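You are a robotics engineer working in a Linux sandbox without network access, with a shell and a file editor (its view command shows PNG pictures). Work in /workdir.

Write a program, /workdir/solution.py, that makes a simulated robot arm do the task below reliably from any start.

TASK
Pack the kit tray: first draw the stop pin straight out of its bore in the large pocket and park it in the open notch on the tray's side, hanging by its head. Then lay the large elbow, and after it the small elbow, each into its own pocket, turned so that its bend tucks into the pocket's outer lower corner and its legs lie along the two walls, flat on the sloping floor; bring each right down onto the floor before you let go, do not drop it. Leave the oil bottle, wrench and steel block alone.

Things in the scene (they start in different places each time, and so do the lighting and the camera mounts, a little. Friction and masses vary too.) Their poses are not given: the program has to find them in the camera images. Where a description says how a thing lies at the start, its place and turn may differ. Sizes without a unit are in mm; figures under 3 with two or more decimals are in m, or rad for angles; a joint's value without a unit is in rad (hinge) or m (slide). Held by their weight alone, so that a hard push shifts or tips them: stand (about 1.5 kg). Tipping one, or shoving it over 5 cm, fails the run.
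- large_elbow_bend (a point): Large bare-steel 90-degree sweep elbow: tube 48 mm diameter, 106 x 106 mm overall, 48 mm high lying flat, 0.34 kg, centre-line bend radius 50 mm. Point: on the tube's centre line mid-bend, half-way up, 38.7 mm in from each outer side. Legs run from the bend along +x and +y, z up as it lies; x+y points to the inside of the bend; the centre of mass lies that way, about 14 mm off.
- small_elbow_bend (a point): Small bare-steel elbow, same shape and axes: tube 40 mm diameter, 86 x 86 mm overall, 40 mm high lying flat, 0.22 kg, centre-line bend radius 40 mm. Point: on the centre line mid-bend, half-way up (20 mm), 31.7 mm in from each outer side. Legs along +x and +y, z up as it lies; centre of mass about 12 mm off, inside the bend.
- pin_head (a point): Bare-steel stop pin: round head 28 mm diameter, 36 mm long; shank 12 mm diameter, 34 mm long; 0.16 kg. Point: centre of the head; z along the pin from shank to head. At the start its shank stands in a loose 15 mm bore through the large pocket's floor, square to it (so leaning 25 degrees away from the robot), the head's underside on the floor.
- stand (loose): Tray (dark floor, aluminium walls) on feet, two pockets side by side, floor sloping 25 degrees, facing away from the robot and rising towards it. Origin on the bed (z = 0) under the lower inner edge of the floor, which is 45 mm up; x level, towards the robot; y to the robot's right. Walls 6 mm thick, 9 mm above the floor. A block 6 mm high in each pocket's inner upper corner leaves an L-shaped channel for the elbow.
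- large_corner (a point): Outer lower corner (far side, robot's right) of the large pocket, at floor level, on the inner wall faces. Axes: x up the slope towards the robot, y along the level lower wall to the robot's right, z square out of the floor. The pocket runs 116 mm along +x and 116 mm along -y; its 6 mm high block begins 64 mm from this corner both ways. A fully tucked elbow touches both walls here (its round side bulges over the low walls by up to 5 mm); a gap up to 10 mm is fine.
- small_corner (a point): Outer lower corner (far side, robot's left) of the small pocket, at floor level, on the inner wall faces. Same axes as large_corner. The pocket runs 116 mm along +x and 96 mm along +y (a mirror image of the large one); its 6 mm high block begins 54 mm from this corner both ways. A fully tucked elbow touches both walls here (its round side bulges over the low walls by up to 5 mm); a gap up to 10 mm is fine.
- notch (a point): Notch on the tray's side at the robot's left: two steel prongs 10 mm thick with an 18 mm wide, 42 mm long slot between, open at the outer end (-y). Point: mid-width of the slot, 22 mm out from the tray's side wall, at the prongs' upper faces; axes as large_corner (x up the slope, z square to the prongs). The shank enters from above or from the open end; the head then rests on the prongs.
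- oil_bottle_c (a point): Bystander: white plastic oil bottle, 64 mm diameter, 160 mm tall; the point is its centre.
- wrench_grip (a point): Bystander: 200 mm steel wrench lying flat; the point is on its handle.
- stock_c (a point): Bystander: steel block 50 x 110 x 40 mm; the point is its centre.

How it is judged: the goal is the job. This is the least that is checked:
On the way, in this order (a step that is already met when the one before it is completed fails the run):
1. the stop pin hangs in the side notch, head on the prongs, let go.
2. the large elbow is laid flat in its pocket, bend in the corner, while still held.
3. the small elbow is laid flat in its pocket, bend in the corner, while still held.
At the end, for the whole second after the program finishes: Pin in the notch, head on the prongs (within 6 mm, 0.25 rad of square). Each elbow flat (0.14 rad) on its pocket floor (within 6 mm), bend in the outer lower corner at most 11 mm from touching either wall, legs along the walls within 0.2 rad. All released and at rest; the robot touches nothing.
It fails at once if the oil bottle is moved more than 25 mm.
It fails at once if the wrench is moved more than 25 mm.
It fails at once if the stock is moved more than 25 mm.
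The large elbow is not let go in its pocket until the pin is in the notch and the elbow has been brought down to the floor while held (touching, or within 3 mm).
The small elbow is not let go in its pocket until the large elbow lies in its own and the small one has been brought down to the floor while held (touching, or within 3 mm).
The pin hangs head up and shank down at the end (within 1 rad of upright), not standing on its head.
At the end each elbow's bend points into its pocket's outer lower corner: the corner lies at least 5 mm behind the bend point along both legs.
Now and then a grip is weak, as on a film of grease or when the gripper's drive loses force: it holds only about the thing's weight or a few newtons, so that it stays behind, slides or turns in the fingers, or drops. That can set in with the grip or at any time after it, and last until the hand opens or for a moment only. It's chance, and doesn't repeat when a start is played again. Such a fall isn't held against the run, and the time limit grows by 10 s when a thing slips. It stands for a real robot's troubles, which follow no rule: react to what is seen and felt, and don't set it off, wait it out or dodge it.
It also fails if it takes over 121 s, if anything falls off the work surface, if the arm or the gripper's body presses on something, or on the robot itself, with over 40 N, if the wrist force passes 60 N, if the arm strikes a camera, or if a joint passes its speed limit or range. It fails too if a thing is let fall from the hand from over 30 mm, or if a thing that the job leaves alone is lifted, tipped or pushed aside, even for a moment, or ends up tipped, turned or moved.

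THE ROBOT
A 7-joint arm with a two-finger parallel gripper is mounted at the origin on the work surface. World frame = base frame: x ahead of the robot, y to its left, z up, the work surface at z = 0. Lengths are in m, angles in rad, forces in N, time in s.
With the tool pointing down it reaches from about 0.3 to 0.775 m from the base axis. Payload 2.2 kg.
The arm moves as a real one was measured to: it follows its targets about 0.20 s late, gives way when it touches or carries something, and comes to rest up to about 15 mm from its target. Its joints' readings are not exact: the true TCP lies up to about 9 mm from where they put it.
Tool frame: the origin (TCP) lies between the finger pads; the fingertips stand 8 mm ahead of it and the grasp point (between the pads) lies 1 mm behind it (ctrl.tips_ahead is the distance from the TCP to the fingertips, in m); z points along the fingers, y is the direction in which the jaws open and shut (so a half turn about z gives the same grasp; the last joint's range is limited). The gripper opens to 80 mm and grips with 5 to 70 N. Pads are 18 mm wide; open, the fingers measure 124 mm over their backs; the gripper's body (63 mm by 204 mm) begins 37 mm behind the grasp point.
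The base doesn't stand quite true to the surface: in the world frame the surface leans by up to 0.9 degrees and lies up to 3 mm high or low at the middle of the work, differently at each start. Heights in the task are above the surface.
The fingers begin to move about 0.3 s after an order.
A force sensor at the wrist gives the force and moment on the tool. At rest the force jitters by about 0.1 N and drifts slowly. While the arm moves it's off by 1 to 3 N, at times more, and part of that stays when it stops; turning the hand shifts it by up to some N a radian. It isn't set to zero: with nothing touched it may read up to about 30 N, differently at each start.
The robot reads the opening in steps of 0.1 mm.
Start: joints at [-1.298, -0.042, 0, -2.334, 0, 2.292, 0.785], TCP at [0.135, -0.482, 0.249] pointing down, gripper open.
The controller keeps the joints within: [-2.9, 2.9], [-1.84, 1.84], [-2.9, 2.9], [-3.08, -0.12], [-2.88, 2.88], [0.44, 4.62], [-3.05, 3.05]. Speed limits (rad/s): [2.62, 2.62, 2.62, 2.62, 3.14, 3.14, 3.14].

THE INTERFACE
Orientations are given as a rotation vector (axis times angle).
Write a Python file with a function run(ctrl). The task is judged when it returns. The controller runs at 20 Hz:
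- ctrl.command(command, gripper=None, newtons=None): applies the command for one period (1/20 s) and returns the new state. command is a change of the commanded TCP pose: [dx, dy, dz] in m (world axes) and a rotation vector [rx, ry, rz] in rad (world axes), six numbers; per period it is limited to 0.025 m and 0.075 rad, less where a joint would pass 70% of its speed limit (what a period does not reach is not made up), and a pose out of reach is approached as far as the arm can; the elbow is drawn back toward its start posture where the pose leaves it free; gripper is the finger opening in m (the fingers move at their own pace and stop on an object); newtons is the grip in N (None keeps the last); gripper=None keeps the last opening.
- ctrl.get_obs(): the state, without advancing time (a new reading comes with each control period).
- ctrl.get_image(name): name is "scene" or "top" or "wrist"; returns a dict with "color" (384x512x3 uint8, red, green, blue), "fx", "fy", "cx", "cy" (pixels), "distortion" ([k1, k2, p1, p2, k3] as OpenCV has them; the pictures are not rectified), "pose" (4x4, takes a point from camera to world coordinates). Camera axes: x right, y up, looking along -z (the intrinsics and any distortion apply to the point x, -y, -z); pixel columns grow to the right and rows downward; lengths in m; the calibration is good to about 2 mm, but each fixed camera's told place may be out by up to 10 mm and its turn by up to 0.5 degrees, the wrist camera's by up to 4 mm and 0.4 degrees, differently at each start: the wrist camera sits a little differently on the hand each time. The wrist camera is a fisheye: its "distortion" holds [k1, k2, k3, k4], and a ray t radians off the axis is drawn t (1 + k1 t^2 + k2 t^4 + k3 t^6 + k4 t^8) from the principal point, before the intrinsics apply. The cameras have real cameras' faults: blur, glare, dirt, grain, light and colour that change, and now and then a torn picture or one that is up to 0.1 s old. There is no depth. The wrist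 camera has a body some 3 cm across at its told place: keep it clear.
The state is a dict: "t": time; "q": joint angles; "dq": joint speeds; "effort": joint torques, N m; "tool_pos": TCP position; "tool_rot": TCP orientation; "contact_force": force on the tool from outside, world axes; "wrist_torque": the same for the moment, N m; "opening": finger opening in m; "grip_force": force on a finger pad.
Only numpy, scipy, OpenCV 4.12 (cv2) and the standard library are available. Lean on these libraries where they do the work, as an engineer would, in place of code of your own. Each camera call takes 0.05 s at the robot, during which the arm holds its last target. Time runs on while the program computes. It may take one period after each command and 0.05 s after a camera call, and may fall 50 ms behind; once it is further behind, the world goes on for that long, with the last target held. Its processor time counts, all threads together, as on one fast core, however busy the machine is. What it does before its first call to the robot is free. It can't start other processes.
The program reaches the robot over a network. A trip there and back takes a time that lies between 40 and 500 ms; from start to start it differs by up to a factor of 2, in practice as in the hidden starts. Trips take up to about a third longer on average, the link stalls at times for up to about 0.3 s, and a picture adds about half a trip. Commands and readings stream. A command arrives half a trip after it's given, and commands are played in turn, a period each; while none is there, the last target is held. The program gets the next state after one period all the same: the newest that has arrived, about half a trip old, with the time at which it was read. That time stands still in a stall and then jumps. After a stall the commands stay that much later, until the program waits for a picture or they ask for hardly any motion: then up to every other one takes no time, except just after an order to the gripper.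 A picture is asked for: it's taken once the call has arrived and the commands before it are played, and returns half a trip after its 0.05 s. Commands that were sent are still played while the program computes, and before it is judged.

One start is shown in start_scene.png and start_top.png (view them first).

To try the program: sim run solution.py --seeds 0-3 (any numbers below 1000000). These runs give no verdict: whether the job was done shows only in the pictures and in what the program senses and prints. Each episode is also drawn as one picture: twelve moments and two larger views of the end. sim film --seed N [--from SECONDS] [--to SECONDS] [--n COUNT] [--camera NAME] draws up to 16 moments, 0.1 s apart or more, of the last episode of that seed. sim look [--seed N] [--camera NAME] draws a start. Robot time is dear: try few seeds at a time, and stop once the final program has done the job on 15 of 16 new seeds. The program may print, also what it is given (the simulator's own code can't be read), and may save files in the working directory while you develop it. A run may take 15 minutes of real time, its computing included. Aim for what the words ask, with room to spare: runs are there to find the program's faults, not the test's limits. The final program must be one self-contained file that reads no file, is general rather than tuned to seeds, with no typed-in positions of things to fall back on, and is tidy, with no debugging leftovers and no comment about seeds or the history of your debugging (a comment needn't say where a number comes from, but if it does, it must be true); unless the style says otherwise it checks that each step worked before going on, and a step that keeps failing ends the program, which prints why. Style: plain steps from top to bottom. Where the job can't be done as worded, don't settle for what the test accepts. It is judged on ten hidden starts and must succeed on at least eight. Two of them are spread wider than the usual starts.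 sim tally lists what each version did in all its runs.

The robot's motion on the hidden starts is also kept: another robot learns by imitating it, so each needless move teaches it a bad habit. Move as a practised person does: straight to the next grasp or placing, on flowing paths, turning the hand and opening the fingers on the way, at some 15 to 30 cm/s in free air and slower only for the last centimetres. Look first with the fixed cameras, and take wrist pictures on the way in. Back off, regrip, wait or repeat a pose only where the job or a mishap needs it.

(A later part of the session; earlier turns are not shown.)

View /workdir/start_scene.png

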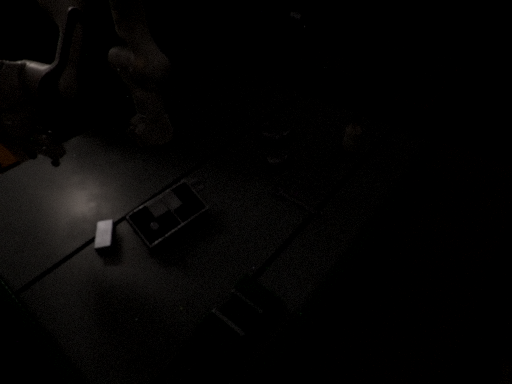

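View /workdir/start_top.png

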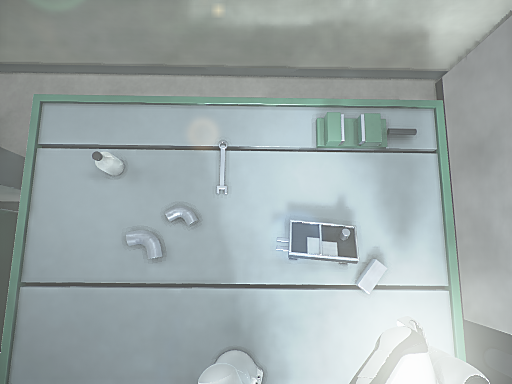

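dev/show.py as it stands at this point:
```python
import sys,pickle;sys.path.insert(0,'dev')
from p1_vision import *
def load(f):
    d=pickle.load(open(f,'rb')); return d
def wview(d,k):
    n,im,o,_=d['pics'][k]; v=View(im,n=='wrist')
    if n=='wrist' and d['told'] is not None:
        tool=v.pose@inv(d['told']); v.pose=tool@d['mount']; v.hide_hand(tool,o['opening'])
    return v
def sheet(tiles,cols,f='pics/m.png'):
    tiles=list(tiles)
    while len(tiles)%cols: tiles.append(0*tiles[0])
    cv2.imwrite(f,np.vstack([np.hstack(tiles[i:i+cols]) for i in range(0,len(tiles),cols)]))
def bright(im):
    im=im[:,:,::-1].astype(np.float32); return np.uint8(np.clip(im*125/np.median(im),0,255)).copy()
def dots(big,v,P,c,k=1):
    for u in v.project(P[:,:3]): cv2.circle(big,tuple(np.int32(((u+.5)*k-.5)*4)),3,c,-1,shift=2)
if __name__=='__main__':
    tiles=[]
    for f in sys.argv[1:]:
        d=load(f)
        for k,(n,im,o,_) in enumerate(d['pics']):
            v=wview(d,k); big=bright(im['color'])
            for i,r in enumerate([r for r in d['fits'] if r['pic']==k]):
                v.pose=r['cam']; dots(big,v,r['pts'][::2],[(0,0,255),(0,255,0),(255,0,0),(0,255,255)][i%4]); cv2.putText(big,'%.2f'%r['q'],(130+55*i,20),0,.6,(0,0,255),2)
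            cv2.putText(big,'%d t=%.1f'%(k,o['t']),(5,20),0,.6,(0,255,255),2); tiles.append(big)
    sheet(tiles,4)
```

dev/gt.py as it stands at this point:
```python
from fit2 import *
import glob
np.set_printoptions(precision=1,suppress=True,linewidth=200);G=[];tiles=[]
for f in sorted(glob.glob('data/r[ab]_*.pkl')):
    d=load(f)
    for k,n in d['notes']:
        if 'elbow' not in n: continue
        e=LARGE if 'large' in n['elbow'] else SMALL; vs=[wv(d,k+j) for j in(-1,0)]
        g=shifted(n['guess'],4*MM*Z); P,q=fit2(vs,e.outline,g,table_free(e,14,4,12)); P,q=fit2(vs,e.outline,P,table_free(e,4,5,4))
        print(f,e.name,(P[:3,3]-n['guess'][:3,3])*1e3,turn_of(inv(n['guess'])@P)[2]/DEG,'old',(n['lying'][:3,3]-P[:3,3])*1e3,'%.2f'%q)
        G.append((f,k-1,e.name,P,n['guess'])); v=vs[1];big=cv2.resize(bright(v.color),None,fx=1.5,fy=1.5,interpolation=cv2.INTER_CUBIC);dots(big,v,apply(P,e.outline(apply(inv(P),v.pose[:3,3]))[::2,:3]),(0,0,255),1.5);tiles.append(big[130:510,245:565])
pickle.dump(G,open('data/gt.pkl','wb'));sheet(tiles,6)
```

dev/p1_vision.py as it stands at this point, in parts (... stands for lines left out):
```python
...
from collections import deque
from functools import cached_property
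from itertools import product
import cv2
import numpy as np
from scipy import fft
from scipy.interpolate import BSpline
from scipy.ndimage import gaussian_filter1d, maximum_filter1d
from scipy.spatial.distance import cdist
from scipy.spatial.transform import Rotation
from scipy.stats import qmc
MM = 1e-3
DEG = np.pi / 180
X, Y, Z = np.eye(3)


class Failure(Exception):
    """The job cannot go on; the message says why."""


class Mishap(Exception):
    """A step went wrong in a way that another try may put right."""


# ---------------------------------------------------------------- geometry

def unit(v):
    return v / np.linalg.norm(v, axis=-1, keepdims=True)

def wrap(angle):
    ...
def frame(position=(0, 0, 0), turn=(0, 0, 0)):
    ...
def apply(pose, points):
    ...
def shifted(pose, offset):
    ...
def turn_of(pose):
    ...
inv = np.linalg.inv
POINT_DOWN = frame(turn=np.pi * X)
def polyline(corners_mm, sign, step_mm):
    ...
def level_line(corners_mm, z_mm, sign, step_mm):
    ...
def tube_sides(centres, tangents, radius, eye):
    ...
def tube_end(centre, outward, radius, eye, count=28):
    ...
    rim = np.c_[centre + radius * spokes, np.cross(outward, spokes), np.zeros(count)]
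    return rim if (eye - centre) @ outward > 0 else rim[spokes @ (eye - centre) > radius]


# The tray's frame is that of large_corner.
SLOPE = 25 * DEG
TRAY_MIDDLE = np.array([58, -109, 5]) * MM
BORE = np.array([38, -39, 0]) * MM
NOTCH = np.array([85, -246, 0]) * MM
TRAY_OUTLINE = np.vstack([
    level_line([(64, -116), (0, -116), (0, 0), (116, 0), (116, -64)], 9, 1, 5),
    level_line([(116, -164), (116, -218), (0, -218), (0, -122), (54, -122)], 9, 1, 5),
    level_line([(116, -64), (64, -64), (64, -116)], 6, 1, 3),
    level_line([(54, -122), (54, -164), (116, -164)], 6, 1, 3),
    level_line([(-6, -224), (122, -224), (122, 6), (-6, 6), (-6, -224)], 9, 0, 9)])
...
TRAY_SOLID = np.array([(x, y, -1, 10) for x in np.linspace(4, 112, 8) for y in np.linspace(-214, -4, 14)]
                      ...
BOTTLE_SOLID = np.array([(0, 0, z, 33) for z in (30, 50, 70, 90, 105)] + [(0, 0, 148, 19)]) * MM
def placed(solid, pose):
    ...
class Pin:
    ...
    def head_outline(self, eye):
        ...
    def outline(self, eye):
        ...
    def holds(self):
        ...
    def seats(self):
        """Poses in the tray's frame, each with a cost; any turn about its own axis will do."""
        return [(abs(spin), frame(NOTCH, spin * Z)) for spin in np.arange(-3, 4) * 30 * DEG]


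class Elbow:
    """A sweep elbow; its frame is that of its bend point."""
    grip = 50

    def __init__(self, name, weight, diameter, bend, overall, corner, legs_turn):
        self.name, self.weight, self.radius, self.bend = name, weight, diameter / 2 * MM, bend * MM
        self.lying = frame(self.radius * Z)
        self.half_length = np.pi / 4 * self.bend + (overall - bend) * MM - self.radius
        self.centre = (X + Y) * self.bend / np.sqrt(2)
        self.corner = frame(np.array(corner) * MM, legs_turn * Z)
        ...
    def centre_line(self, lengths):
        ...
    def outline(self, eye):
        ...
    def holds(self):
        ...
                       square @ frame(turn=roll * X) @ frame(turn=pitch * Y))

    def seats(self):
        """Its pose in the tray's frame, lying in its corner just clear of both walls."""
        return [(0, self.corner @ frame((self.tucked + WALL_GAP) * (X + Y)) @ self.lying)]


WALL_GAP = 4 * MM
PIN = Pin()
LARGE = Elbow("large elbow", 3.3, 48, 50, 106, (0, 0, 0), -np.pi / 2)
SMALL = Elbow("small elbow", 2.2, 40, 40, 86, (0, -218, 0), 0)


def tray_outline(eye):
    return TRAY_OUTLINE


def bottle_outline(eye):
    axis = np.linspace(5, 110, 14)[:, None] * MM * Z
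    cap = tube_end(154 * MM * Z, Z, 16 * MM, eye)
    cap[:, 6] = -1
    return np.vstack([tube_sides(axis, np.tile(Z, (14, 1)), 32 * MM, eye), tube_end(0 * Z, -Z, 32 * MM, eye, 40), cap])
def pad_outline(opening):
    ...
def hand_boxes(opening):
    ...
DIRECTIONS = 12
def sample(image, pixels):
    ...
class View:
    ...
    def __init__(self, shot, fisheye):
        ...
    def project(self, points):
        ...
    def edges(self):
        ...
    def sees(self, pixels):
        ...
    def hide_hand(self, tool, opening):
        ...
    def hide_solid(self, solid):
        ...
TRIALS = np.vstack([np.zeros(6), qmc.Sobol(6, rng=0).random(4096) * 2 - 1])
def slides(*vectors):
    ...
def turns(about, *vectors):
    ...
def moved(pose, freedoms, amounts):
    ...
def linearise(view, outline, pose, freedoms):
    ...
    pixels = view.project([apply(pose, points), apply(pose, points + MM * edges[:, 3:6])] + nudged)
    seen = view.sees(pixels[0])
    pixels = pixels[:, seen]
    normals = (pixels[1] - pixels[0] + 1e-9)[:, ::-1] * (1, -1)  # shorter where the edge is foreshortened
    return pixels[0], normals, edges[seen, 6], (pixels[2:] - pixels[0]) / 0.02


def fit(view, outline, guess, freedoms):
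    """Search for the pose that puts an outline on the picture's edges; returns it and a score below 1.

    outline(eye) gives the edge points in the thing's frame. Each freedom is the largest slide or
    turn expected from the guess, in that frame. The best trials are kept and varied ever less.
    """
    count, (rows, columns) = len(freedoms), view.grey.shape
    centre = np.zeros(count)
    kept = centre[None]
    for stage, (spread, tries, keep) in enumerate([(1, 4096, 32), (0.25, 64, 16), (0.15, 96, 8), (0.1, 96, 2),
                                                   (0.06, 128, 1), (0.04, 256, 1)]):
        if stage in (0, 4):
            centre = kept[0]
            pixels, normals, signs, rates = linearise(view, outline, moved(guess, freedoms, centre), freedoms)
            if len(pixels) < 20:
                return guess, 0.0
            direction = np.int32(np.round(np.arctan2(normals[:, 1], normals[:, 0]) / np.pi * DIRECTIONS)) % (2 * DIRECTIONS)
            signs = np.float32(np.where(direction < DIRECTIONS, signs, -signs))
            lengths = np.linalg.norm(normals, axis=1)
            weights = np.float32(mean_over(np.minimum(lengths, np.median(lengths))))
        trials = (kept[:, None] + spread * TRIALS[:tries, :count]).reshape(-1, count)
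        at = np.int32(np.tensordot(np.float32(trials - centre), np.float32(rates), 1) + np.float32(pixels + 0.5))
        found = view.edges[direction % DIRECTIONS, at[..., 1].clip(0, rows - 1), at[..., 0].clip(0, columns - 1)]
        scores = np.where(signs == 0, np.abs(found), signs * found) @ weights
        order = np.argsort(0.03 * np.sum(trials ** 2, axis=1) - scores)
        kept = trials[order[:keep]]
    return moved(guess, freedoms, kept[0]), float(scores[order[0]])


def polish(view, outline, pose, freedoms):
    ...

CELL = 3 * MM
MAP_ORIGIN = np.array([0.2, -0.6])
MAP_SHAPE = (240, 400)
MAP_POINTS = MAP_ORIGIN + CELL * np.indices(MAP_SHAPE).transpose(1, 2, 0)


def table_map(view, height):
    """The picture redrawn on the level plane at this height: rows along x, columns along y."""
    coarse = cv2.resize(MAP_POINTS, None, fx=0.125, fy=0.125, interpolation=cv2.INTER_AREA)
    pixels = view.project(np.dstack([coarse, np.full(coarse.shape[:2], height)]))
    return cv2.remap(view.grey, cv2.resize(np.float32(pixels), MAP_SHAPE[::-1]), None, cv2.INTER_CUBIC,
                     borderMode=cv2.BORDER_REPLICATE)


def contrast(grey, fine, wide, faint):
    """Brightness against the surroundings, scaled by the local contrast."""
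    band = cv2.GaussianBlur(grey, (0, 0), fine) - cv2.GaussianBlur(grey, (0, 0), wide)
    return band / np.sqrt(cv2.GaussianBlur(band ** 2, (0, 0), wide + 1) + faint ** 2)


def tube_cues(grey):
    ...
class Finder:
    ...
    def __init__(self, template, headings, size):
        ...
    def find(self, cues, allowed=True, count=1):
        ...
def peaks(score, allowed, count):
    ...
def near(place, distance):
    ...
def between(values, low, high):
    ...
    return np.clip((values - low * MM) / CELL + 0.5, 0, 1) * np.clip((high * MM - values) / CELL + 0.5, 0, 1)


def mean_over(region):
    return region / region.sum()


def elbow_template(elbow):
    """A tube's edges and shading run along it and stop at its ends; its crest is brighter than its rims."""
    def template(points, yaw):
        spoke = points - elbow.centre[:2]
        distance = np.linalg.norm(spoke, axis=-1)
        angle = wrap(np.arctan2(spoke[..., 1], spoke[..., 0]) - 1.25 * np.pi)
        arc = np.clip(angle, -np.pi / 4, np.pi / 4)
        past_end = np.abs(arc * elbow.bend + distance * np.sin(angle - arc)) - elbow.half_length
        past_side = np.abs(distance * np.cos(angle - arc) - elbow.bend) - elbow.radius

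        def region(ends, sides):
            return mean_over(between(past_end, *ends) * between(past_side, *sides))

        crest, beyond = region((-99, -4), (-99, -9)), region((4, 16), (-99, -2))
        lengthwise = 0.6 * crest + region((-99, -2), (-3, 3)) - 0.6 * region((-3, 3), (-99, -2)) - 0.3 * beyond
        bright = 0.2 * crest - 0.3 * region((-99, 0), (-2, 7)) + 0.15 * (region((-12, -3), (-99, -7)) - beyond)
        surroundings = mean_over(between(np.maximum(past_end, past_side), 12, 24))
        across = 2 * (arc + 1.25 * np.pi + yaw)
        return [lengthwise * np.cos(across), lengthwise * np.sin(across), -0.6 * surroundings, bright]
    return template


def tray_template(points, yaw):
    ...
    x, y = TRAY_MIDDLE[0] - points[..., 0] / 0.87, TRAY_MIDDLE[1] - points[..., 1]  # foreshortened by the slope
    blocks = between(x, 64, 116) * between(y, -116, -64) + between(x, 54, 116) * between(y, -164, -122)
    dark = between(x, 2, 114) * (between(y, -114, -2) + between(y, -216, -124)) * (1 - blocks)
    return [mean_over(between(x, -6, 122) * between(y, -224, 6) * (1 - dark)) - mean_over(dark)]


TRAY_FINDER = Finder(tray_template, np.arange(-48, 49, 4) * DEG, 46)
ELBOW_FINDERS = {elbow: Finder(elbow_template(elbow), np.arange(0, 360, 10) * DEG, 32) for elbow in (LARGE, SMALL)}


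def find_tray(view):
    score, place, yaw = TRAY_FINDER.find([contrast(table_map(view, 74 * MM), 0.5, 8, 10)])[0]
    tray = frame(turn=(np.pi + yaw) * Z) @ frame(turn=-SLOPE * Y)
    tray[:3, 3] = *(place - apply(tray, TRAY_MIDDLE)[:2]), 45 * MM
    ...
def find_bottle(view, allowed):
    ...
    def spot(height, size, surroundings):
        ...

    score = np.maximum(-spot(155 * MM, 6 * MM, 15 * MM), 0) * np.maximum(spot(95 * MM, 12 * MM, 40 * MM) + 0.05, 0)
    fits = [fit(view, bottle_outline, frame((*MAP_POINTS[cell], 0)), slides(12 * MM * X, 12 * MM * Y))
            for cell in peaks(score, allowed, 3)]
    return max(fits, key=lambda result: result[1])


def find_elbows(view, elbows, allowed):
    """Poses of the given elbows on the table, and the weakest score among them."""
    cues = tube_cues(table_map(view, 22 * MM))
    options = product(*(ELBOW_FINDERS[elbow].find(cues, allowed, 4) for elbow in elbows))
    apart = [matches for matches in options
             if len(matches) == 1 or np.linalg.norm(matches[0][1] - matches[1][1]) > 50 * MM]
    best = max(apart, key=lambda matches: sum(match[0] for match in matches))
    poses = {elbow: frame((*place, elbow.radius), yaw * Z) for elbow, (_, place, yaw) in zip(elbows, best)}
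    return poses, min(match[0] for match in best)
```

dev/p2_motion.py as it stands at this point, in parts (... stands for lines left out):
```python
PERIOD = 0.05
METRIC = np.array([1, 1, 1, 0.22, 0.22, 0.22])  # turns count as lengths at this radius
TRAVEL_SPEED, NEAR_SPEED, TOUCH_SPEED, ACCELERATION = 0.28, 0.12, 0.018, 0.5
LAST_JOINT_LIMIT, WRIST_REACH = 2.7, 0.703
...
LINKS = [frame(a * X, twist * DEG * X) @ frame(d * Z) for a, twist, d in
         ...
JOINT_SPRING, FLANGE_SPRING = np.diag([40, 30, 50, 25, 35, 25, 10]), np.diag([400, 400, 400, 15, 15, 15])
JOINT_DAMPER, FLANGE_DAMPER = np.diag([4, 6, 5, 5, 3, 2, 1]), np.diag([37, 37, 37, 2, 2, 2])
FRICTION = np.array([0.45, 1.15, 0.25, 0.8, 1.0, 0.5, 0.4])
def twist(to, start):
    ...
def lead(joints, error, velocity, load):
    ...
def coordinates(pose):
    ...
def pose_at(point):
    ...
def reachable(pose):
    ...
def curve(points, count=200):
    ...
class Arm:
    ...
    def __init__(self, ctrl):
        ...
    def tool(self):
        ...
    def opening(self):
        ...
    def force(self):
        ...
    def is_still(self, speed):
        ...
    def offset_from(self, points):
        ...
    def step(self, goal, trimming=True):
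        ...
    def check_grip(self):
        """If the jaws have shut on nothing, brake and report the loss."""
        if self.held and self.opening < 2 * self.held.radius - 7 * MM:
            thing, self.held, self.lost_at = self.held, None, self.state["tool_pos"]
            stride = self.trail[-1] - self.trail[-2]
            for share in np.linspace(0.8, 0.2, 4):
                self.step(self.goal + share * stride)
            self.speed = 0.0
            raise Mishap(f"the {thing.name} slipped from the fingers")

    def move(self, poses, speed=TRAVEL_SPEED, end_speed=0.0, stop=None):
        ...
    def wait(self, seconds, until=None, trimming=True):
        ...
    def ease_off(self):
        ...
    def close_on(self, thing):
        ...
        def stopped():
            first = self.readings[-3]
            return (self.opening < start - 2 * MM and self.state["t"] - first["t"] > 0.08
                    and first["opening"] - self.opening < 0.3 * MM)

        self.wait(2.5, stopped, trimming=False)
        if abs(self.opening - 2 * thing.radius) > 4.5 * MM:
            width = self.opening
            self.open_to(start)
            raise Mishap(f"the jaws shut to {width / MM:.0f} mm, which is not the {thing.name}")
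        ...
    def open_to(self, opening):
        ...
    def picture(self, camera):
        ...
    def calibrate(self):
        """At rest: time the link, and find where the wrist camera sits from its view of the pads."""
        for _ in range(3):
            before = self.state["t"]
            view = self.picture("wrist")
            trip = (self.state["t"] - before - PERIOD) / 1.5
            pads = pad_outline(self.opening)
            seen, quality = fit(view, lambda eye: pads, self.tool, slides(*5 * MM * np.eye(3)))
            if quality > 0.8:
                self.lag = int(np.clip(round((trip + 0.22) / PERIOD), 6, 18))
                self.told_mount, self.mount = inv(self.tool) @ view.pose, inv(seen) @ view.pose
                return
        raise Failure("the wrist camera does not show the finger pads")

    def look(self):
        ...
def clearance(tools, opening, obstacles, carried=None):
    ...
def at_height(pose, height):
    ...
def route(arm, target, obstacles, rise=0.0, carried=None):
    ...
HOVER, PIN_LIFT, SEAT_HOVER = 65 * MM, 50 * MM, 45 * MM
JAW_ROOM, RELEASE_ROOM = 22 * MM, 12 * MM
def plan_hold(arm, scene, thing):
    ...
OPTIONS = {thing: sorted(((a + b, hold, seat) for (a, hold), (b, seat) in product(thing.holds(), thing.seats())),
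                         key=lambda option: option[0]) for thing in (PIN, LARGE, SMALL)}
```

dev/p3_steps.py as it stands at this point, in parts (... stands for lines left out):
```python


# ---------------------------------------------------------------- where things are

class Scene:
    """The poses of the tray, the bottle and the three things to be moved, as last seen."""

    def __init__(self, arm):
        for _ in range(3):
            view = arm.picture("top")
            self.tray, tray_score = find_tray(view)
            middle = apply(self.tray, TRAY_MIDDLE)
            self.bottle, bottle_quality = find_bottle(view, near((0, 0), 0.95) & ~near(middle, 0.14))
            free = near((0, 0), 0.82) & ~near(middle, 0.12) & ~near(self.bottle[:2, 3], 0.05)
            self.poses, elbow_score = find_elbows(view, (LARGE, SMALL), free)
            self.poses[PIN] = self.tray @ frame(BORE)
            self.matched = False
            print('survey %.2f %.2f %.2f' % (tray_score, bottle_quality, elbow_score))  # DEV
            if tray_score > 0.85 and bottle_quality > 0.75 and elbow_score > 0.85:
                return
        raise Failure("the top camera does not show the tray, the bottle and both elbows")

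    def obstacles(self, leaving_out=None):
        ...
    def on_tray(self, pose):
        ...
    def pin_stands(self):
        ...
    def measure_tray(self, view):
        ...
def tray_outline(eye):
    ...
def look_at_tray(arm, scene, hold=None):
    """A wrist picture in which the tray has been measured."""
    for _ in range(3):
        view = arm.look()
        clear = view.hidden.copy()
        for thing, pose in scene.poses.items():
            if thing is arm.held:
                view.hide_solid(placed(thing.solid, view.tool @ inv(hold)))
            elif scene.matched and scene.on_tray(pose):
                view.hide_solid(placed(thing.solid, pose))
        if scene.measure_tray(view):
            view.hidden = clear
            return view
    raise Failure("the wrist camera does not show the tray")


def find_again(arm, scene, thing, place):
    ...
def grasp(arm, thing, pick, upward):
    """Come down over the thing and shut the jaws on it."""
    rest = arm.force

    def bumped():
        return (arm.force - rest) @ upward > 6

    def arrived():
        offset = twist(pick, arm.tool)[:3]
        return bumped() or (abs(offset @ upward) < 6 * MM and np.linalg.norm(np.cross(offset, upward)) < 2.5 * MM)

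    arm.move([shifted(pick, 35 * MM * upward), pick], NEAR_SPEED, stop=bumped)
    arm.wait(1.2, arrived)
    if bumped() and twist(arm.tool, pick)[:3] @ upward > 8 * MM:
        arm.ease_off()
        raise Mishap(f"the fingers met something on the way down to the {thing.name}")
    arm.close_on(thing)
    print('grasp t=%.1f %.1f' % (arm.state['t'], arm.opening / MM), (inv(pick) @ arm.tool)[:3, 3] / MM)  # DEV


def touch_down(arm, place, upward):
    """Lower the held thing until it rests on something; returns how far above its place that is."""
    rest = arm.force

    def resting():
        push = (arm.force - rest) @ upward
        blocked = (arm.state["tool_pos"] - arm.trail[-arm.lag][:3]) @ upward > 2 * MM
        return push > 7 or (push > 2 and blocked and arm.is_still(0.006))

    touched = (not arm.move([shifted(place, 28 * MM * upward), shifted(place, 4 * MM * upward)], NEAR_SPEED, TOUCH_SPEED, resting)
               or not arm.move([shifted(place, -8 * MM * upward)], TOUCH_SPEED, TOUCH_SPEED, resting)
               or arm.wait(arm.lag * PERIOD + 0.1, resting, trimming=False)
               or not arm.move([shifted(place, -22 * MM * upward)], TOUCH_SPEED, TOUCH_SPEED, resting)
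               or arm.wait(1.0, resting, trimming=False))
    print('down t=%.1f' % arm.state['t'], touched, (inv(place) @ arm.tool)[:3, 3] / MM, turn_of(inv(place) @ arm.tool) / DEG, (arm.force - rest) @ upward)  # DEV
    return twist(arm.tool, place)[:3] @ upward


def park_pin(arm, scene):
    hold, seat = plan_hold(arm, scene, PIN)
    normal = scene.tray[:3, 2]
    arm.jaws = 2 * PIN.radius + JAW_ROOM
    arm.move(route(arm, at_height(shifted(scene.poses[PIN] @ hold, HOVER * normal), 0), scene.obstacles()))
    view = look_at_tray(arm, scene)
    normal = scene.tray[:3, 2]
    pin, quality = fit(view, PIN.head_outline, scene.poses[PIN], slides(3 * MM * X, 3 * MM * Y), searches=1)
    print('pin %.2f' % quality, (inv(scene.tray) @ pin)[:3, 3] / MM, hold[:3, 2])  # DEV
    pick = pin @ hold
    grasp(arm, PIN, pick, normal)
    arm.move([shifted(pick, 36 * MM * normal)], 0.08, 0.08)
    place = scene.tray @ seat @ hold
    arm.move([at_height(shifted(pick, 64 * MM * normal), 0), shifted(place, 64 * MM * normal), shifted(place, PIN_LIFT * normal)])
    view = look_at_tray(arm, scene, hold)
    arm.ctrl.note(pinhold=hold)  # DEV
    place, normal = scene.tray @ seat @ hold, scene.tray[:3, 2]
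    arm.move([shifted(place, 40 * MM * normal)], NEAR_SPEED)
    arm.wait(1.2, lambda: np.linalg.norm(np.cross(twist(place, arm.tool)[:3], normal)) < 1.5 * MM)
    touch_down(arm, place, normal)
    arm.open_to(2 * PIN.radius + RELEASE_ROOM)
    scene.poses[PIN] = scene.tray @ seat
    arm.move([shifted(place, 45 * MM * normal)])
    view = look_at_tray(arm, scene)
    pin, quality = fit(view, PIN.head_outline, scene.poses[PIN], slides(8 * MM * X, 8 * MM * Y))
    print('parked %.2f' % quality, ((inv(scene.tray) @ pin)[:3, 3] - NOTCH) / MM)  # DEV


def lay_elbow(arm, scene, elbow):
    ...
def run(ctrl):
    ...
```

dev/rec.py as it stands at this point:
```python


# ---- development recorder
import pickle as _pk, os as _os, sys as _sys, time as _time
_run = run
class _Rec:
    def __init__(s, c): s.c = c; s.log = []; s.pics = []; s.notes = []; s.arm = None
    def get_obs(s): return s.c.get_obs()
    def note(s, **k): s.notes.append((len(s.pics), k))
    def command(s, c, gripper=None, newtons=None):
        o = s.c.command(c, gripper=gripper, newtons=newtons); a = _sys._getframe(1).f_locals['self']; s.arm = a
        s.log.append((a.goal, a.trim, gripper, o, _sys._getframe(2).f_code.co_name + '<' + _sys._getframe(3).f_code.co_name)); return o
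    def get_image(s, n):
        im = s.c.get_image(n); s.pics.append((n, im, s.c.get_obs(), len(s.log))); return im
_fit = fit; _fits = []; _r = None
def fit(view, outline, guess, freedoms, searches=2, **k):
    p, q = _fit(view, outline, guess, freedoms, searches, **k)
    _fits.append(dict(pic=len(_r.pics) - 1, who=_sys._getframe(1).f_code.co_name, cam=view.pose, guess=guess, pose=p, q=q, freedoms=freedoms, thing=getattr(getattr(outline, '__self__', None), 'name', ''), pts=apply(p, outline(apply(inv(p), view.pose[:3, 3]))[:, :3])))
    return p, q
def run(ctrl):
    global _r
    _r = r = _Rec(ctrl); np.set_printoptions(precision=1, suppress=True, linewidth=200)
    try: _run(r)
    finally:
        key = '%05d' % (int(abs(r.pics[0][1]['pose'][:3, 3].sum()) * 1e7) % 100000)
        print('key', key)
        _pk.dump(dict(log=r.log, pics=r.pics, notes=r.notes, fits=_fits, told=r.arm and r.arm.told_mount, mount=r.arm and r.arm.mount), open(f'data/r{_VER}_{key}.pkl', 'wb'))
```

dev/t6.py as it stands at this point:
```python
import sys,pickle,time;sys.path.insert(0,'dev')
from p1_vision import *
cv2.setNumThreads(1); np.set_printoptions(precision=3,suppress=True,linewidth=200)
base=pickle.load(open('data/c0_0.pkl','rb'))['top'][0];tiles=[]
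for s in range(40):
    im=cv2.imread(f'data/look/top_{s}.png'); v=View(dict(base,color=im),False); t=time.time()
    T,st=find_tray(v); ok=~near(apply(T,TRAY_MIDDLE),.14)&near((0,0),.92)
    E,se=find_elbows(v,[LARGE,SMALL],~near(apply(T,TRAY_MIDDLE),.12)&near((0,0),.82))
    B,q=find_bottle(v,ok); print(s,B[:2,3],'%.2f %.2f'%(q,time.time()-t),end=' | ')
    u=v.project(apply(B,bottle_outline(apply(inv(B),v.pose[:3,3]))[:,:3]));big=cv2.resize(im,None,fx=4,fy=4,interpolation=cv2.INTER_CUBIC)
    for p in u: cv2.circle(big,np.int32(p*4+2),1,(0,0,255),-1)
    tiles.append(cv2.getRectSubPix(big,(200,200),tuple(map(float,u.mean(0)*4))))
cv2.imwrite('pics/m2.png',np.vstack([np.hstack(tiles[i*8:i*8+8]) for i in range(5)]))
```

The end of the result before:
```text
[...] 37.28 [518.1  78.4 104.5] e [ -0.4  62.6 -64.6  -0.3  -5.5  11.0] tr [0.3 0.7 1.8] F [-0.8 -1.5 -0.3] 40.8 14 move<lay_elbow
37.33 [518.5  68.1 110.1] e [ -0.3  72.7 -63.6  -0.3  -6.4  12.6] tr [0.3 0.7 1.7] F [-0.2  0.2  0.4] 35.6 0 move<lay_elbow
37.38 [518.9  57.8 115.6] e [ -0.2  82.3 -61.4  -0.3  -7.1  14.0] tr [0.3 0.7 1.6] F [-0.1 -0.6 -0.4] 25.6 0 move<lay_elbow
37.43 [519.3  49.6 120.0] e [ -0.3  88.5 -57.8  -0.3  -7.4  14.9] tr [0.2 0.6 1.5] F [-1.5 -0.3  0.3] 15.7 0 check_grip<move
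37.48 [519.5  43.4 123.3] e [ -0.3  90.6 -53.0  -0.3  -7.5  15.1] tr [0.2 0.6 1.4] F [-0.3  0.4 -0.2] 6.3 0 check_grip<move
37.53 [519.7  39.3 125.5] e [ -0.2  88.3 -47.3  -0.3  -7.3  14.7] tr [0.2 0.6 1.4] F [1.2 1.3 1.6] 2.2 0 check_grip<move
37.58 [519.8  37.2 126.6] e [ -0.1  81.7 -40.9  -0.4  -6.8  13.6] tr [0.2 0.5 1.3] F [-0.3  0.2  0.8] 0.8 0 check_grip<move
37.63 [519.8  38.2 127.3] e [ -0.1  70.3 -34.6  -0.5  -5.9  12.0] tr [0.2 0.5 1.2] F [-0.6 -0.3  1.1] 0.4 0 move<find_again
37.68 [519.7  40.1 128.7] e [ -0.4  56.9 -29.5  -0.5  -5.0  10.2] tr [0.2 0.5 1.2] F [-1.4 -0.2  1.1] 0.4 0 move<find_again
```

```bash
cd /workdir; python3 - <<'E'
import sys,pickle;sys.path.insert(0,'dev')
from show import *
for f,k,name,P,g in pickle.load(open('data/gt.pkl','rb')):
    if 'rb' not in f: continue
    d=load(f);T=lambda k:[x for x in d['fits'] if x['pic']==k and not x['thing']][-1]['pose'];r=.024 if 'large' in name else .02
    print(f,'%.1f | %.1f %.1f'%((P[2,3]-r)*1e3,(apply(T(2),TRAY_MIDDLE)[2]-.074)*1e3,(apply(T(4),NOTCH)[2]-.0809)*1e3),P[:2,3].round(2))
E
python3 - <<'E'
s=open('dev/p1_vision.py').read()
s=s.replace('''    """A step went wrong in a way that another try may put right."""
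''','''    """A step went wrong in a way that another try may put right; place is where to look for the thing."""

    def __init__(self, message, place):
        super().__init__(message)
        self.place = place
''')
s=s.replace('''        return [(abs(spin), frame(NOTCH, spin * Z)) for spin in np.arange(-3, 4) * 30 * DEG]
''','''        return [(abs(spin), frame(NOTCH, spin * Z)) for spin in np.arange(-3, 4) * 30 * DEG]

    def tube_distances(self, points):
        """For points on the plane it lies on: how far past its ends and sides, and the direction across it."""
        height = -points[..., 0]
        radius = np.where(height > 0, self.radius, 6 * MM)
        return np.maximum(height - self.head, -self.shank - height), np.abs(points[..., 1]) - radius, np.pi / 2

    def play(self, hold):
        """Freedoms of its pose in the fingers: after a firm grip, and after a slip."""
        firm = slides(4 * MM * X, 5 * MM * Z, MM * Y)
        return firm, slides(5 * MM * X, 12 * MM * Z, MM * Y) + turns(hold[:3, 3], 30 * DEG * Y)
''')
s=s.replace('''(X + Y)) @ self.lying)]
''','''(X + Y)) @ self.lying)]

    def tube_distances(self, points):
        """For points on the plane it lies on: how far past its ends and sides, and the direction across it."""
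        spoke = points - self.centre[:2]
        distance = np.linalg.norm(spoke, axis=-1)
        angle = wrap(np.arctan2(spoke[..., 1], spoke[..., 0]) - 1.25 * np.pi)
        arc = np.clip(angle, -np.pi / 4, np.pi / 4)
        return (np.abs(arc * self.bend + distance * np.sin(angle - arc)) - self.half_length,
                np.abs(distance * np.cos(angle - arc) - self.bend) - self.radius, arc + 1.25 * np.pi)

    def play(self, hold):
        """Freedoms of its pose in the fingers: after a firm grip, and after a slip."""
        along, jaws = hold[:3, 0], hold[:3, 1]
        firm = slides(4 * MM * Z, MM * jaws) + turns(self.centre, 5 * DEG * Z)
        return firm, (slides(8 * MM * Z, 2 * MM * jaws) + turns(self.centre, 15 * DEG * Z)
                      + turns(hold[:3, 3], 25 * DEG * jaws, 25 * DEG * along))
''').replace("WALL_GAP = 4 * MM","WALL_GAP = 3 * MM")
a=s.index("def table_map");b=s.index("def contrast")
s=s[:a]+'''def plane_map(view, plane):
    """The picture redrawn on the z = 0 plane of this pose: rows along x, columns along y."""
    coarse = cv2.resize(MAP_POINTS, None, fx=0.25, fy=0.25, interpolation=cv2.INTER_AREA)
    pixels = view.project(apply(plane, np.dstack([coarse, np.zeros(coarse.shape[:2])])))
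    return cv2.remap(view.grey, cv2.resize(np.float32(pixels), MAP_SHAPE[::-1]), None, cv2.INTER_CUBIC,
                     borderMode=cv2.BORDER_REPLICATE)


def table_map(view, height):
    return plane_map(view, frame(height * Z))


'''+s[b:]
a=s.index("def elbow_template");b=s.index("        def region(")
s=s[:a]+'''def tube_template(thing):
    """A tube's edges and shading run along it and stop at its ends; its crest is brighter than its rims."""
    def template(points, yaw):
        past_end, past_side, across = thing.tube_distances(points)

'''+s[b:]
s=s.replace("        across = 2 * (arc + 1.25 * np.pi + yaw)\n","        doubled = 2 * (across + yaw)\n").replace("np.cos(across), lengthwise * np.sin(across)","np.cos(doubled), lengthwise * np.sin(doubled)")
s=s.replace("crest, beyond = region((-99, -4), (-99, -9)), region","crest, beyond = region((-99, -4), (-99, -0.4 * thing.radius / MM)), region")
s=s.replace("ELBOW_FINDERS = {elbow: Finder(elbow_template(elbow), np.arange(0, 360, 10) * DEG, 32) for elbow in (LARGE, SMALL)}","FINDERS = {thing: Finder(tube_template(thing), np.arange(0, 360, 10) * DEG, 32) for thing in (PIN, LARGE, SMALL)}")
a=s.index("def find_elbows")
s=s[:a]+'''def find_elbows(view, allowed):
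    """Poses of both elbows on the table, and the weaker of their scores."""
    cues = tube_cues(table_map(view, 22 * MM))
    pairs = product(FINDERS[LARGE].find(cues, allowed, 4), FINDERS[SMALL].find(cues, allowed, 4))
    best = max(((a, b) for a, b in pairs if np.linalg.norm(a[1] - b[1]) > 50 * MM), key=lambda pair: pair[0][0] + pair[1][0])
    poses = {elbow: frame((*place, 0), yaw * Z) @ elbow.lying for elbow, (_, place, yaw) in zip((LARGE, SMALL), best)}
    return poses, min(best[0][0], best[1][0])


def fit_lying(view, thing, guess, tilted):
    """Fit a thing that lies on the table or, if tilted, anyhow on the tray."""
    x, y, z = thing.lying[:3, :3]
    freedoms = slides(15 * MM * x, 15 * MM * y, (8 if tilted else 4) * MM * z) + turns(0 * Z, 15 * DEG * z)
    if tilted:
        freedoms += turns(0 * Z, 15 * DEG * y) + (turns(0 * Z, 15 * DEG * x) if thing is not PIN else [])
    return fit(view, thing.outline, guess, freedoms)
'''
s=s.replace("BORE = np.array([38, -39, 0])","BORE = np.array([38, -39.5, 0])").replace("NOTCH = np.array([85, -246, 0]) * MM","NOTCH = np.array([85, -246, 0]) * MM  # x and z as measured in wrist pictures")
open('dev/p1_vision.py','w').write(s)

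s=open('dev/p2_motion.py').read()
s=s.replace('thing, self.held, self.lost_at = self.held, None, self.state["tool_pos"]','thing, self.held, place = self.held, None, self.state["tool_pos"]').replace('slipped from the fingers")','slipped from the fingers", place)')
s=s.replace('which is not the {thing.name}")','which is not the {thing.name}", self.state["tool_pos"])')
s=s.replace('''            seen, quality = fit(view, lambda eye: pads, self.tool, slides(*5 * MM * np.eye(3)))
''','''            freedoms = slides(*6 * MM * np.eye(3))
            seen = fit(view, lambda eye: pads, self.tool, freedoms)[0]
            seen, quality = polish(view, lambda eye: pads, seen, freedoms)
''')
open('dev/p2_motion.py','w').write(s)
E
cat > dev/p3_steps.py <<'E'


# ---------------------------------------------------------------- keeping track of where things are

SEEN = 0.4  # least score of an outline that is on the thing


class Scene:
    """The poses of the tray, the bottle and the three things to be moved, as last seen."""

    def __init__(self, arm):
        self.table_height, self.matched = 0.0, False
        for _ in range(3):
            view = arm.picture("top")
            self.tray, tray_score = find_tray(view)
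            middle = apply(self.tray, TRAY_MIDDLE)
            self.bottle, bottle_score = find_bottle(view, near((0, 0), 0.95) & ~near(middle, 0.14))
            free = near((0, 0), 0.82) & ~near(middle, 0.12) & ~near(self.bottle[:2, 3], 0.05)
            self.poses, elbow_score = find_elbows(view, free)
            self.poses[PIN] = self.tray @ frame(BORE)
            print('survey %.2f %.2f %.2f' % (tray_score, bottle_score, elbow_score))  # DEV
            if tray_score > 0.85 and bottle_score > 0.3 and elbow_score > 0.85:
                return
        raise Failure("the top camera does not show the tray, the bottle and both elbows")

    def obstacles(self, leaving_out=None):
        return np.vstack([placed(TRAY_SOLID, self.tray), placed(BOTTLE_SOLID, self.bottle)]
                         + [placed(thing.solid, pose) for thing, pose in self.poses.items() if thing is not leaving_out])

    def on_tray(self, pose):
        x, y, z = apply(inv(self.tray), pose[:3, 3]) / MM
        return -10 < x < 126 and -270 < y < 10 and z > -10

    def pin_stands(self):
        return self.poses[PIN][:3, 2] @ self.tray[:3, 2] > 0.9

    def measure_tray(self, view):
        """Refit the tray in a wrist picture, and move with it what was found by the top camera."""
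        if self.matched:
            freedoms = slides(*8 * MM * np.eye(3))
        else:
            freedoms = slides(30 * MM * X, 30 * MM * Y, 20 * MM * Z) + turns(TRAY_MIDDLE, 3 * DEG * Z)
        tray = fit(view, tray_outline, self.tray, freedoms)[0]
        tray, quality = polish(view, tray_outline, tray, slides(*6 * MM * np.eye(3)) + turns(TRAY_MIDDLE, *1.5 * DEG * np.eye(3)))
        print('  tray %.2f' % quality, (apply(inv(self.tray) @ tray, TRAY_MIDDLE) - TRAY_MIDDLE) / MM, turn_of(inv(self.tray) @ tray) / DEG)  # DEV
        if quality < 0.7:
            return False
        offset = apply(tray, TRAY_MIDDLE) - apply(self.tray, TRAY_MIDDLE)
        self.poses = {thing: tray @ inv(self.tray) @ pose if self.on_tray(pose) else shifted(pose, offset)
                      for thing, pose in self.poses.items()}
        self.tray, self.bottle = tray, shifted(self.bottle, offset)
        self.table_height, self.matched = self.table_height + offset[2], True
        return True

    def search(self, view, thing, place):
        """The best pose for a lost thing round this place, on the table or on the tray, and its score."""
        for other, pose in self.poses.items():
            if other is not thing:
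                view.hide_solid(placed(other.solid, pose))
        middle, normal = apply(self.tray, TRAY_MIDDLE), self.tray[:3, 2]
        floor = frame(middle, unit(np.cross(Z, normal)) * np.arccos(normal[2])) @ frame(-middle * (1, 1, 0))
        found = []
        for plane, tilted in ((frame(self.table_height * Z), False), (floor, True)):
            cues = tube_cues(plane_map(view, plane @ frame(thing.radius * Z)))
            points = apply(plane, np.dstack([MAP_POINTS, np.full(MAP_SHAPE, thing.radius)]))
            x, y, _ = np.moveaxis(apply(inv(self.tray), points) - TRAY_MIDDLE, 2, 0)
            allowed = ((np.abs(x) < 64 * MM) & (np.abs(y) < 120 * MM)) == tilted
            allowed &= near(place, 0.3) & view.sees(view.project(points))
            for likeness, spot, yaw in FINDERS[thing].find(cues, allowed, 4):
                for turn in (0, np.pi) if thing is PIN else (0,):
                    pose, score = fit_lying(view, thing, plane @ frame((*spot, 0), (yaw + turn) * Z) @ thing.lying, tilted)
                    found.append((score + 0.15 * (max(likeness, 0) - 1), pose))
                    print('   cand', tilted, spot / MM, '%.2f %.2f' % (likeness, score))  # DEV
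        if thing is PIN:
            for hole, reach in ((BORE, 3 * MM), (NOTCH, 10 * MM)):
                pose, score = fit(view, PIN.head_outline, self.tray @ frame(hole), slides(4 * MM * X, reach * Y))
                found.append((score, pose))
                print('   hole %.2f' % score)  # DEV
        score, pose = max(found, key=lambda result: result[0])
        return pose, score


def look_at_tray(arm, scene, hold=None):
    """A wrist picture in which the tray has been measured."""
    for _ in range(3):
        view = arm.look()
        hand_only = view.hidden.copy()
        for thing, pose in scene.poses.items():
            if thing is arm.held:
                view.hide_solid(placed(thing.solid, view.tool @ inv(hold)))
            elif scene.matched and scene.on_tray(pose):
                view.hide_solid(placed(thing.solid, pose))
        if scene.measure_tray(view):
            view.hidden = hand_only
            return view
    raise Failure("the wrist camera does not show the tray")


def measure_hold(view, thing, hold):
    """The tool's pose in the held thing's frame as the picture shows it, in case it has slid or turned."""
    (pose, score), (slipped, slipped_score) = (fit(view, thing.outline, view.tool @ inv(hold), freedoms)
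                                               for freedoms in thing.play(hold))
    print('  held %.2f %.2f' % (score, slipped_score), *[np.r_[D[:3, 3] / MM, turn_of(D) / DEG] for D in (hold @ inv(view.tool) @ pose, hold @ inv(view.tool) @ slipped)])  # DEV
    if slipped_score > score + 0.1:
        pose, score = slipped, slipped_score
    return inv(pose) @ view.tool if score > 0.48 else hold


def find_again(arm, scene, thing, place):
    """After a mishap: rise over the place and look for the thing, from higher up if need be."""
    for height, turn in ((0.2, 0), (0.28, np.pi / 2), (0.28, np.pi / 2)):
        yaw = arm.goal[5] + turn * np.sign(np.arctan2(place[1], place[0]) + np.pi / 4 - arm.goal[5])
        lookout = frame(place * (1, 1, 0), yaw * Z) @ POINT_DOWN
        arm.jaws = 0.08
        arm.move(route(arm, at_height(lookout, height), scene.obstacles(thing), 40 * MM))
        view = arm.look()
        arm.ctrl.note(lost=thing.name, place=place, tray=scene.tray, th=scene.table_height, poses={k.name: v for k, v in scene.poses.items()})  # DEV
        pose, score = scene.search(view, thing, place)
        print('  found %.2f' % score, pose[:3, 3] / MM, pose[:3, 2])  # DEV
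        if score > 0.45:
            scene.poses[thing] = pose
            return
    raise Failure(f"the {thing.name} is nowhere to be seen")


# ---------------------------------------------------------------- picking up and setting down

def pick_up(arm, scene, thing):
    """Go over the thing, measure it and grip it; returns the hold and the seat it is bound for."""
    hold, seat = plan_hold(arm, scene, thing)
    standing = thing is PIN and scene.pin_stands()
    upward = scene.tray[:3, 2] if standing else Z
    arm.jaws = 2 * thing.radius + JAW_ROOM
    arm.move(route(arm, at_height(shifted(scene.poses[thing] @ hold, HOVER * upward), 0), scene.obstacles()))

    for _ in range(2):
        if standing:
            view = look_at_tray(arm, scene)
            pose, score = fit(view, PIN.head_outline, scene.poses[PIN], slides(3 * MM * X, 3 * MM * Y))
        else:
            view = arm.look()
            pose, score = fit_lying(view, thing, scene.poses[thing], scene.on_tray(scene.poses[thing]))
        print(thing.name, '%.2f' % score, (pose[:3, 3] - scene.poses[thing][:3, 3]) / MM, 'hold', hold[:3, 3] / MM, hold[:3, 2])  # DEV
        if score > SEEN:
            break
    else:
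        raise Mishap(f"the {thing.name} is not where it was seen", pose[:3, 3])
    scene.poses[thing], pick, rest = pose, pose @ hold, arm.force

    def bumped():
        return (arm.force - rest) @ upward > 6

    if not arm.move([shifted(pick, 38 * MM * upward), shifted(pick, 1.5 * MM * upward)], NEAR_SPEED, stop=bumped):
        arm.ease_off()
        raise Mishap(f"the fingers met something on the way down to the {thing.name}", pose[:3, 3])
    arm.close_on(thing)
    print('  grasp t=%.1f %.1f' % (arm.state['t'], arm.opening / MM), (inv(pick) @ arm.tool)[:3, 3] / MM)  # DEV
    return shifted(hold, apply(inv(pose), upward * (twist(arm.tool, pick)[:3] @ upward) + pose[:3, 3])), seat


def touch_down(arm, place, upward):
    """Lower the held thing until it rests on something; returns how far above its place that is."""
    rest = arm.force

    def resting():
        push = (arm.force - rest) @ upward
        blocked = (arm.state["tool_pos"] - arm.trail[-arm.lag][:3]) @ upward > 1.5 * MM
        return push > 7 or (push > 2 and blocked and arm.is_still(0.006))

    touched = (not arm.move([shifted(place, 28 * MM * upward), shifted(place, 4 * MM * upward)], NEAR_SPEED, TOUCH_SPEED, resting)
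               or not arm.move([shifted(place, -10 * MM * upward)], TOUCH_SPEED, TOUCH_SPEED, resting)
               or arm.wait(arm.lag * PERIOD, resting, trimming=False)
               or not arm.move([shifted(place, -22 * MM * upward)], TOUCH_SPEED, TOUCH_SPEED, resting)
               or arm.wait(1.0, resting, trimming=False))
    print('  down t=%.1f' % arm.state['t'], touched, (inv(place) @ arm.tool)[:3, 3] / MM, turn_of(inv(place) @ arm.tool) / DEG, '%.1f N' % ((arm.force - rest) @ upward))  # DEV
    height = twist(arm.tool, place)[:3] @ upward
    if not touched and height < -16 * MM:
        raise Failure(f"the {arm.held.name} meets nothing where the tray should be")
    return height


# ---------------------------------------------------------------- the steps

def park_pin(arm, scene):
    # Grip the head, and draw the shank straight out of its bore.
    hold, seat = pick_up(arm, scene, PIN)
    normal, pick = scene.tray[:3, 2], scene.poses[PIN] @ hold
    above = shifted(scene.tray @ seat @ hold, PIN_LIFT * normal)
    if scene.pin_stands():
        arm.move([shifted(pick, (PIN.shank + 2 * MM) * normal)], 0.08, 0.08)
        arm.move([at_height(shifted(pick, 64 * MM * normal), 0), shifted(above, 14 * MM * normal), above])
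    else:
        arm.move(route(arm, above, scene.obstacles(PIN), 60 * MM, placed(PIN.solid, inv(hold))))

    # Lower the shank through the slot until the head rests on the prongs.
    for sideways in (0, 4 * MM, -4 * MM, 8 * MM):
        hold = measure_hold(look_at_tray(arm, scene, hold), PIN, hold)
        normal = scene.tray[:3, 2]
        place = scene.tray @ frame(sideways * X) @ seat @ hold
        arm.move([shifted(place, (PIN.shank + 7 * MM) * normal)], NEAR_SPEED)
        arm.wait(1.2, lambda: np.linalg.norm(np.cross(twist(place, arm.tool)[:3], normal)) < 1.8 * MM)
        if touch_down(arm, place, normal) < 12 * MM:
            break
        arm.move([shifted(place, PIN_LIFT * normal)], NEAR_SPEED)
    else:
        raise Failure("the stop pin's shank will not go into the notch")

    # Let go, rise, and see that it hangs there.
    arm.open_to(2 * PIN.radius + RELEASE_ROOM)
    scene.poses[PIN] = scene.tray @ frame(NOTCH)
    arm.move([shifted(place, 45 * MM * normal)])
    for _ in range(2):
        view = look_at_tray(arm, scene)
        pose, score = fit(view, PIN.head_outline, scene.poses[PIN], slides(6 * MM * X, 6 * MM * Y))
        print('parked %.2f' % score, (apply(inv(scene.tray), pose[:3, 3]) - NOTCH) / MM)  # DEV
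        if score > SEEN and abs(apply(inv(scene.tray), pose[:3, 3])[1] - NOTCH[1]) < 6 * MM:
            return
    raise Mishap("the stop pin does not hang in the middle of the notch", pose[:3, 3])


def lay_elbow(arm, scene, elbow):
    # Grip it across the tube and carry it over its pocket, turning it on the way.
    hold, seat = pick_up(arm, scene, elbow)
    above = shifted(scene.tray @ seat @ hold, SEAT_HOVER * Z)
    arm.move(route(arm, above, scene.obstacles(elbow), 50 * MM, placed(elbow.solid, inv(hold))))

    # Bring it down onto the floor. If it touches early it may hang askew: a light grip lets it settle.
    seen_hold = measure_hold(look_at_tray(arm, scene, hold), elbow, hold)
    normal, corner = scene.tray[:3, 2], scene.tray @ elbow.corner
    place = scene.tray @ seat @ (seen_hold if reachable(scene.tray @ seat @ seen_hold) else hold)
    height = touch_down(arm, place, normal)
    if height > 4 * MM:
        arm.grip = 8
        arm.move([shifted(place, -7 * MM * normal)], TOUCH_SPEED)
        arm.wait(arm.lag * PERIOD + 0.2, trimming=False)
        height = twist(arm.tool, place)[:3] @ normal
        print('  settled', height / MM)  # DEV

    # Slide it along the floor into the corner, so that it cannot roll askew once it is let go.
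    push = (height - 7 * MM) * normal - (WALL_GAP + 5 * MM) * (corner[:3, 0] + corner[:3, 1])
    arm.move([shifted(place, push)], 0.04)
    arm.wait(arm.lag * PERIOD - 0.1, trimming=False)
    print('  tucked', (inv(corner) @ arm.tool)[:3, 3] / MM - (inv(corner) @ place)[:3, 3] / MM)  # DEV

    # Let go, rise, and see that it lies there.
    arm.open_to(2 * elbow.radius + RELEASE_ROOM)
    scene.poses[elbow], start = scene.tray @ seat, pose_at(arm.goal)
    arm.move([shifted(start, 25 * MM * normal), at_height(place, place[2, 3] + HOVER)])
    for _ in range(2):
        view = look_at_tray(arm, scene)
        freedoms = slides(12 * MM * X, 12 * MM * Y, 3 * MM * Z) + turns(elbow.centre / 2, 15 * DEG * Z)
        pose, score = fit(view, elbow.outline, scene.poses[elbow], freedoms)
        error = inv(scene.poses[elbow]) @ pose
        print('laid %.2f' % score, error[:3, 3] / MM, turn_of(error) / DEG)  # DEV
        if score > 0.46 and error[:2, 3].max() + WALL_GAP < 9 * MM and abs(turn_of(error)[2]) < 10 * DEG:
            break
    else:
        raise Mishap(f"the {elbow.name} does not lie in its corner", pose[:3, 3])
    if height > 6 * MM:
        raise Mishap(f"the {elbow.name} may not have been flat when it was let go", pose[:3, 3])


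def see_through(arm, scene, thing):
    """Put one thing in its place, finding it again and starting over after a mishap."""
    for tries_left in (3, 2, 1, 0):
        try:
            return park_pin(arm, scene) if thing is PIN else lay_elbow(arm, scene, thing)
        except Mishap as mishap:
            print(f"{arm.state['t']:.1f} s: {mishap}")
            if not tries_left:
                raise Failure(f"the {thing.name} could not be placed in four tries") from mishap
            find_again(arm, scene, thing, mishap.place)


def run(ctrl):
    arm = Arm(ctrl)
    try:
        scene = Scene(arm)
        arm.calibrate()
        see_through(arm, scene, PIN)
        see_through(arm, scene, LARGE)
        see_through(arm, scene, SMALL)
        print("The tray is packed.")
    except Failure as failure:
        print(f"Stopped: {failure}.")
E
python3 - <<'E'
s=open('/workdir/dev/rec.py').read()
s=s.replace("def fit(view, outline, guess, freedoms, searches=2, **k):\n    p, q = _fit(view, outline, guess, freedoms, searches, **k)","def fit(view, outline, guess, freedoms):\n    p, q = _fit(view, outline, guess, freedoms)")
s=s.replace("def run(ctrl):","""_pol = polish
def polish(view, outline, guess, freedoms):
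    p, q = _pol(view, outline, guess, freedoms); _fits[-1].update(pose=p, q=q, pts=apply(p, outline(Z)[:, :3])); return p, q
def run(ctrl):""")
open('/workdir/dev/rec.py','w').write(s)
s=open('/workdir/dev/t6.py').read()
s=s.replace("[LARGE,SMALL],","").replace("'%.2f %.2f'%(q,time.time()-t)","'%.2f t%.2f e%.2f'%(q,st,se)")
open('/workdir/dev/t6.py','w').write(s)
E
python3 dev/t6.py
```

```text
data/rb_13354.pkl 1.9 | 1.6 3.7 [0.5  0.28]
data/rb_13354.pkl 2.8 | 1.6 3.7 [0.49 0.17]
data/rb_20770.pkl 10.2 | 4.7 6.6 [0.41 0.45]
data/rb_20770.pkl 7.9 | 4.7 6.6 [0.56 0.27]
data/rb_23058.pkl 7.6 | 0.2 4.1 [0.47 0.33]
data/rb_23058.pkl 10.3 | 0.2 4.1 [0.66 0.2 ]
data/rb_54916.pkl 11.3 | 1.8 5.0 [0.69 0.2 ]
data/rb_54916.pkl 8.9 | 1.8 5.0 [0.41 0.42]
data/rb_64198.pkl 5.0 | 1.5 3.5 [0.4  0.18]
data/rb_64198.pkl 3.6 | 1.5 3.5 [0.46 0.31]
data/rb_65773.pkl 11.0 | -1.1 2.6 [0.45 0.4 ]
data/rb_65773.pkl 5.7 | -1.1 2.6 [0.51 0.14]
data/rb_65773.pkl 5.1 | -1.1 2.6 [0.52 0.14]
data/rb_68557.pkl 5.5 | -1.0 0.4 [0.52 0.36]
data/rb_68557.pkl 3.5 | -1.0 0.4 [0.65 0.11]
data/rb_80771.pkl 8.4 | 6.2 7.9 [0.59 0.09]
data/rb_80771.pkl 6.6 | 6.2 7.9 [0.54 0.27]
0 [0.732 0.432] 0.64 t1.59 e1.20 | 1 [0.71  0.411] 0.62 t1.50 e1.67 | 2 [0.692 0.372] 0.53 t1.64 e1.01 | 3 [0.727 0.402] 0.66 t1.70 e1.46 | 4 [0.726 0.386] 0.62 t1.64 e1.52 | 5 [0.702 0.395] 0.74 t1.62 e1.25 | 6 [0.644 0.41 ] 0.58 t1.61 e1.22 | 7 [0.697 0.393] 0.77 t1.55 e1.33 | 8 [0.751 0.423] 0.63 t1.50 e1.61 | 9 [0.72  0.367] 0.51 t1.66 e1.12 | 10 [0.748 0.376] 0.60 t1.58 e1.50 | 11 [0.677 0.354] 0.68 t1.57 e1.52 | 12 [0.744 0.406] 0.68 t1.56 e1.70 | 13 [0.689 0.384] 0.59 t1.42 e1.39 | 14 [0.749 0.449] 0.60 t1.46 e1.48 | 15 [0.725 0.418] 0.68 t1.53 e1.87 | 16 [0.677 0.399] 0.59 t1.59 e1.13 | 17 [0.689 0.391] 0.72 t1.58 e1.29 | 18 [0.758 0.369] 0.67 t1.64 e1.37 | 19 [0.687 0.387] 0.72 t1.72 e1.42 | 20 [0.66  0.396] 0.68 t1.73 e1.90 | 21 [0.688 0.429] 0.71 t1.35 e1.38 | 22 [0.682 0.386] 0.79 t1.06 e1.52 | 23 [0.735 0.419] 0.68 t1.67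 e1.51 | 24 [0.678 0.406] 0.73 t1.56 e1.61 | 25 [0.717 0.364] 0.58 t1.30 e1.33 | 26 [0.743 0.412] 0.62 t1.65 e1.47 | 27 [0.758 0.388] 0.60 t1.41 e1.73 | 28 [0.691 0.425] 0.72 t1.70 e1.54 | 29 [0.681 0.342] 0.76 t1.66 e2.18 | 30 [0.678 0.398] 0.71 t1.43 e1.65 | 31 [0.662 0.376] 0.49 t1.49 e1.28 | 32 [0.698 0.373] 0.71 t1.59 e1.34 | 33 [0.717 0.417] 0.74 t1.53 e1.19 | 34 [0.688 0.419] 0.69 t1.58 e1.35 | 35 [0.698 0.392] 0.69 t1.46 e1.23 | 36 [0.676 0.397] 0.73 t1.54 e1.41 | 37 [0.676 0.33 ] 0.72 t1.50 e1.21 | 38 [0.695 0.344] 0.74 t1.41 e1.40 | 39 [0.702 0.377] 0.70 t1.21 e1.69 |
```

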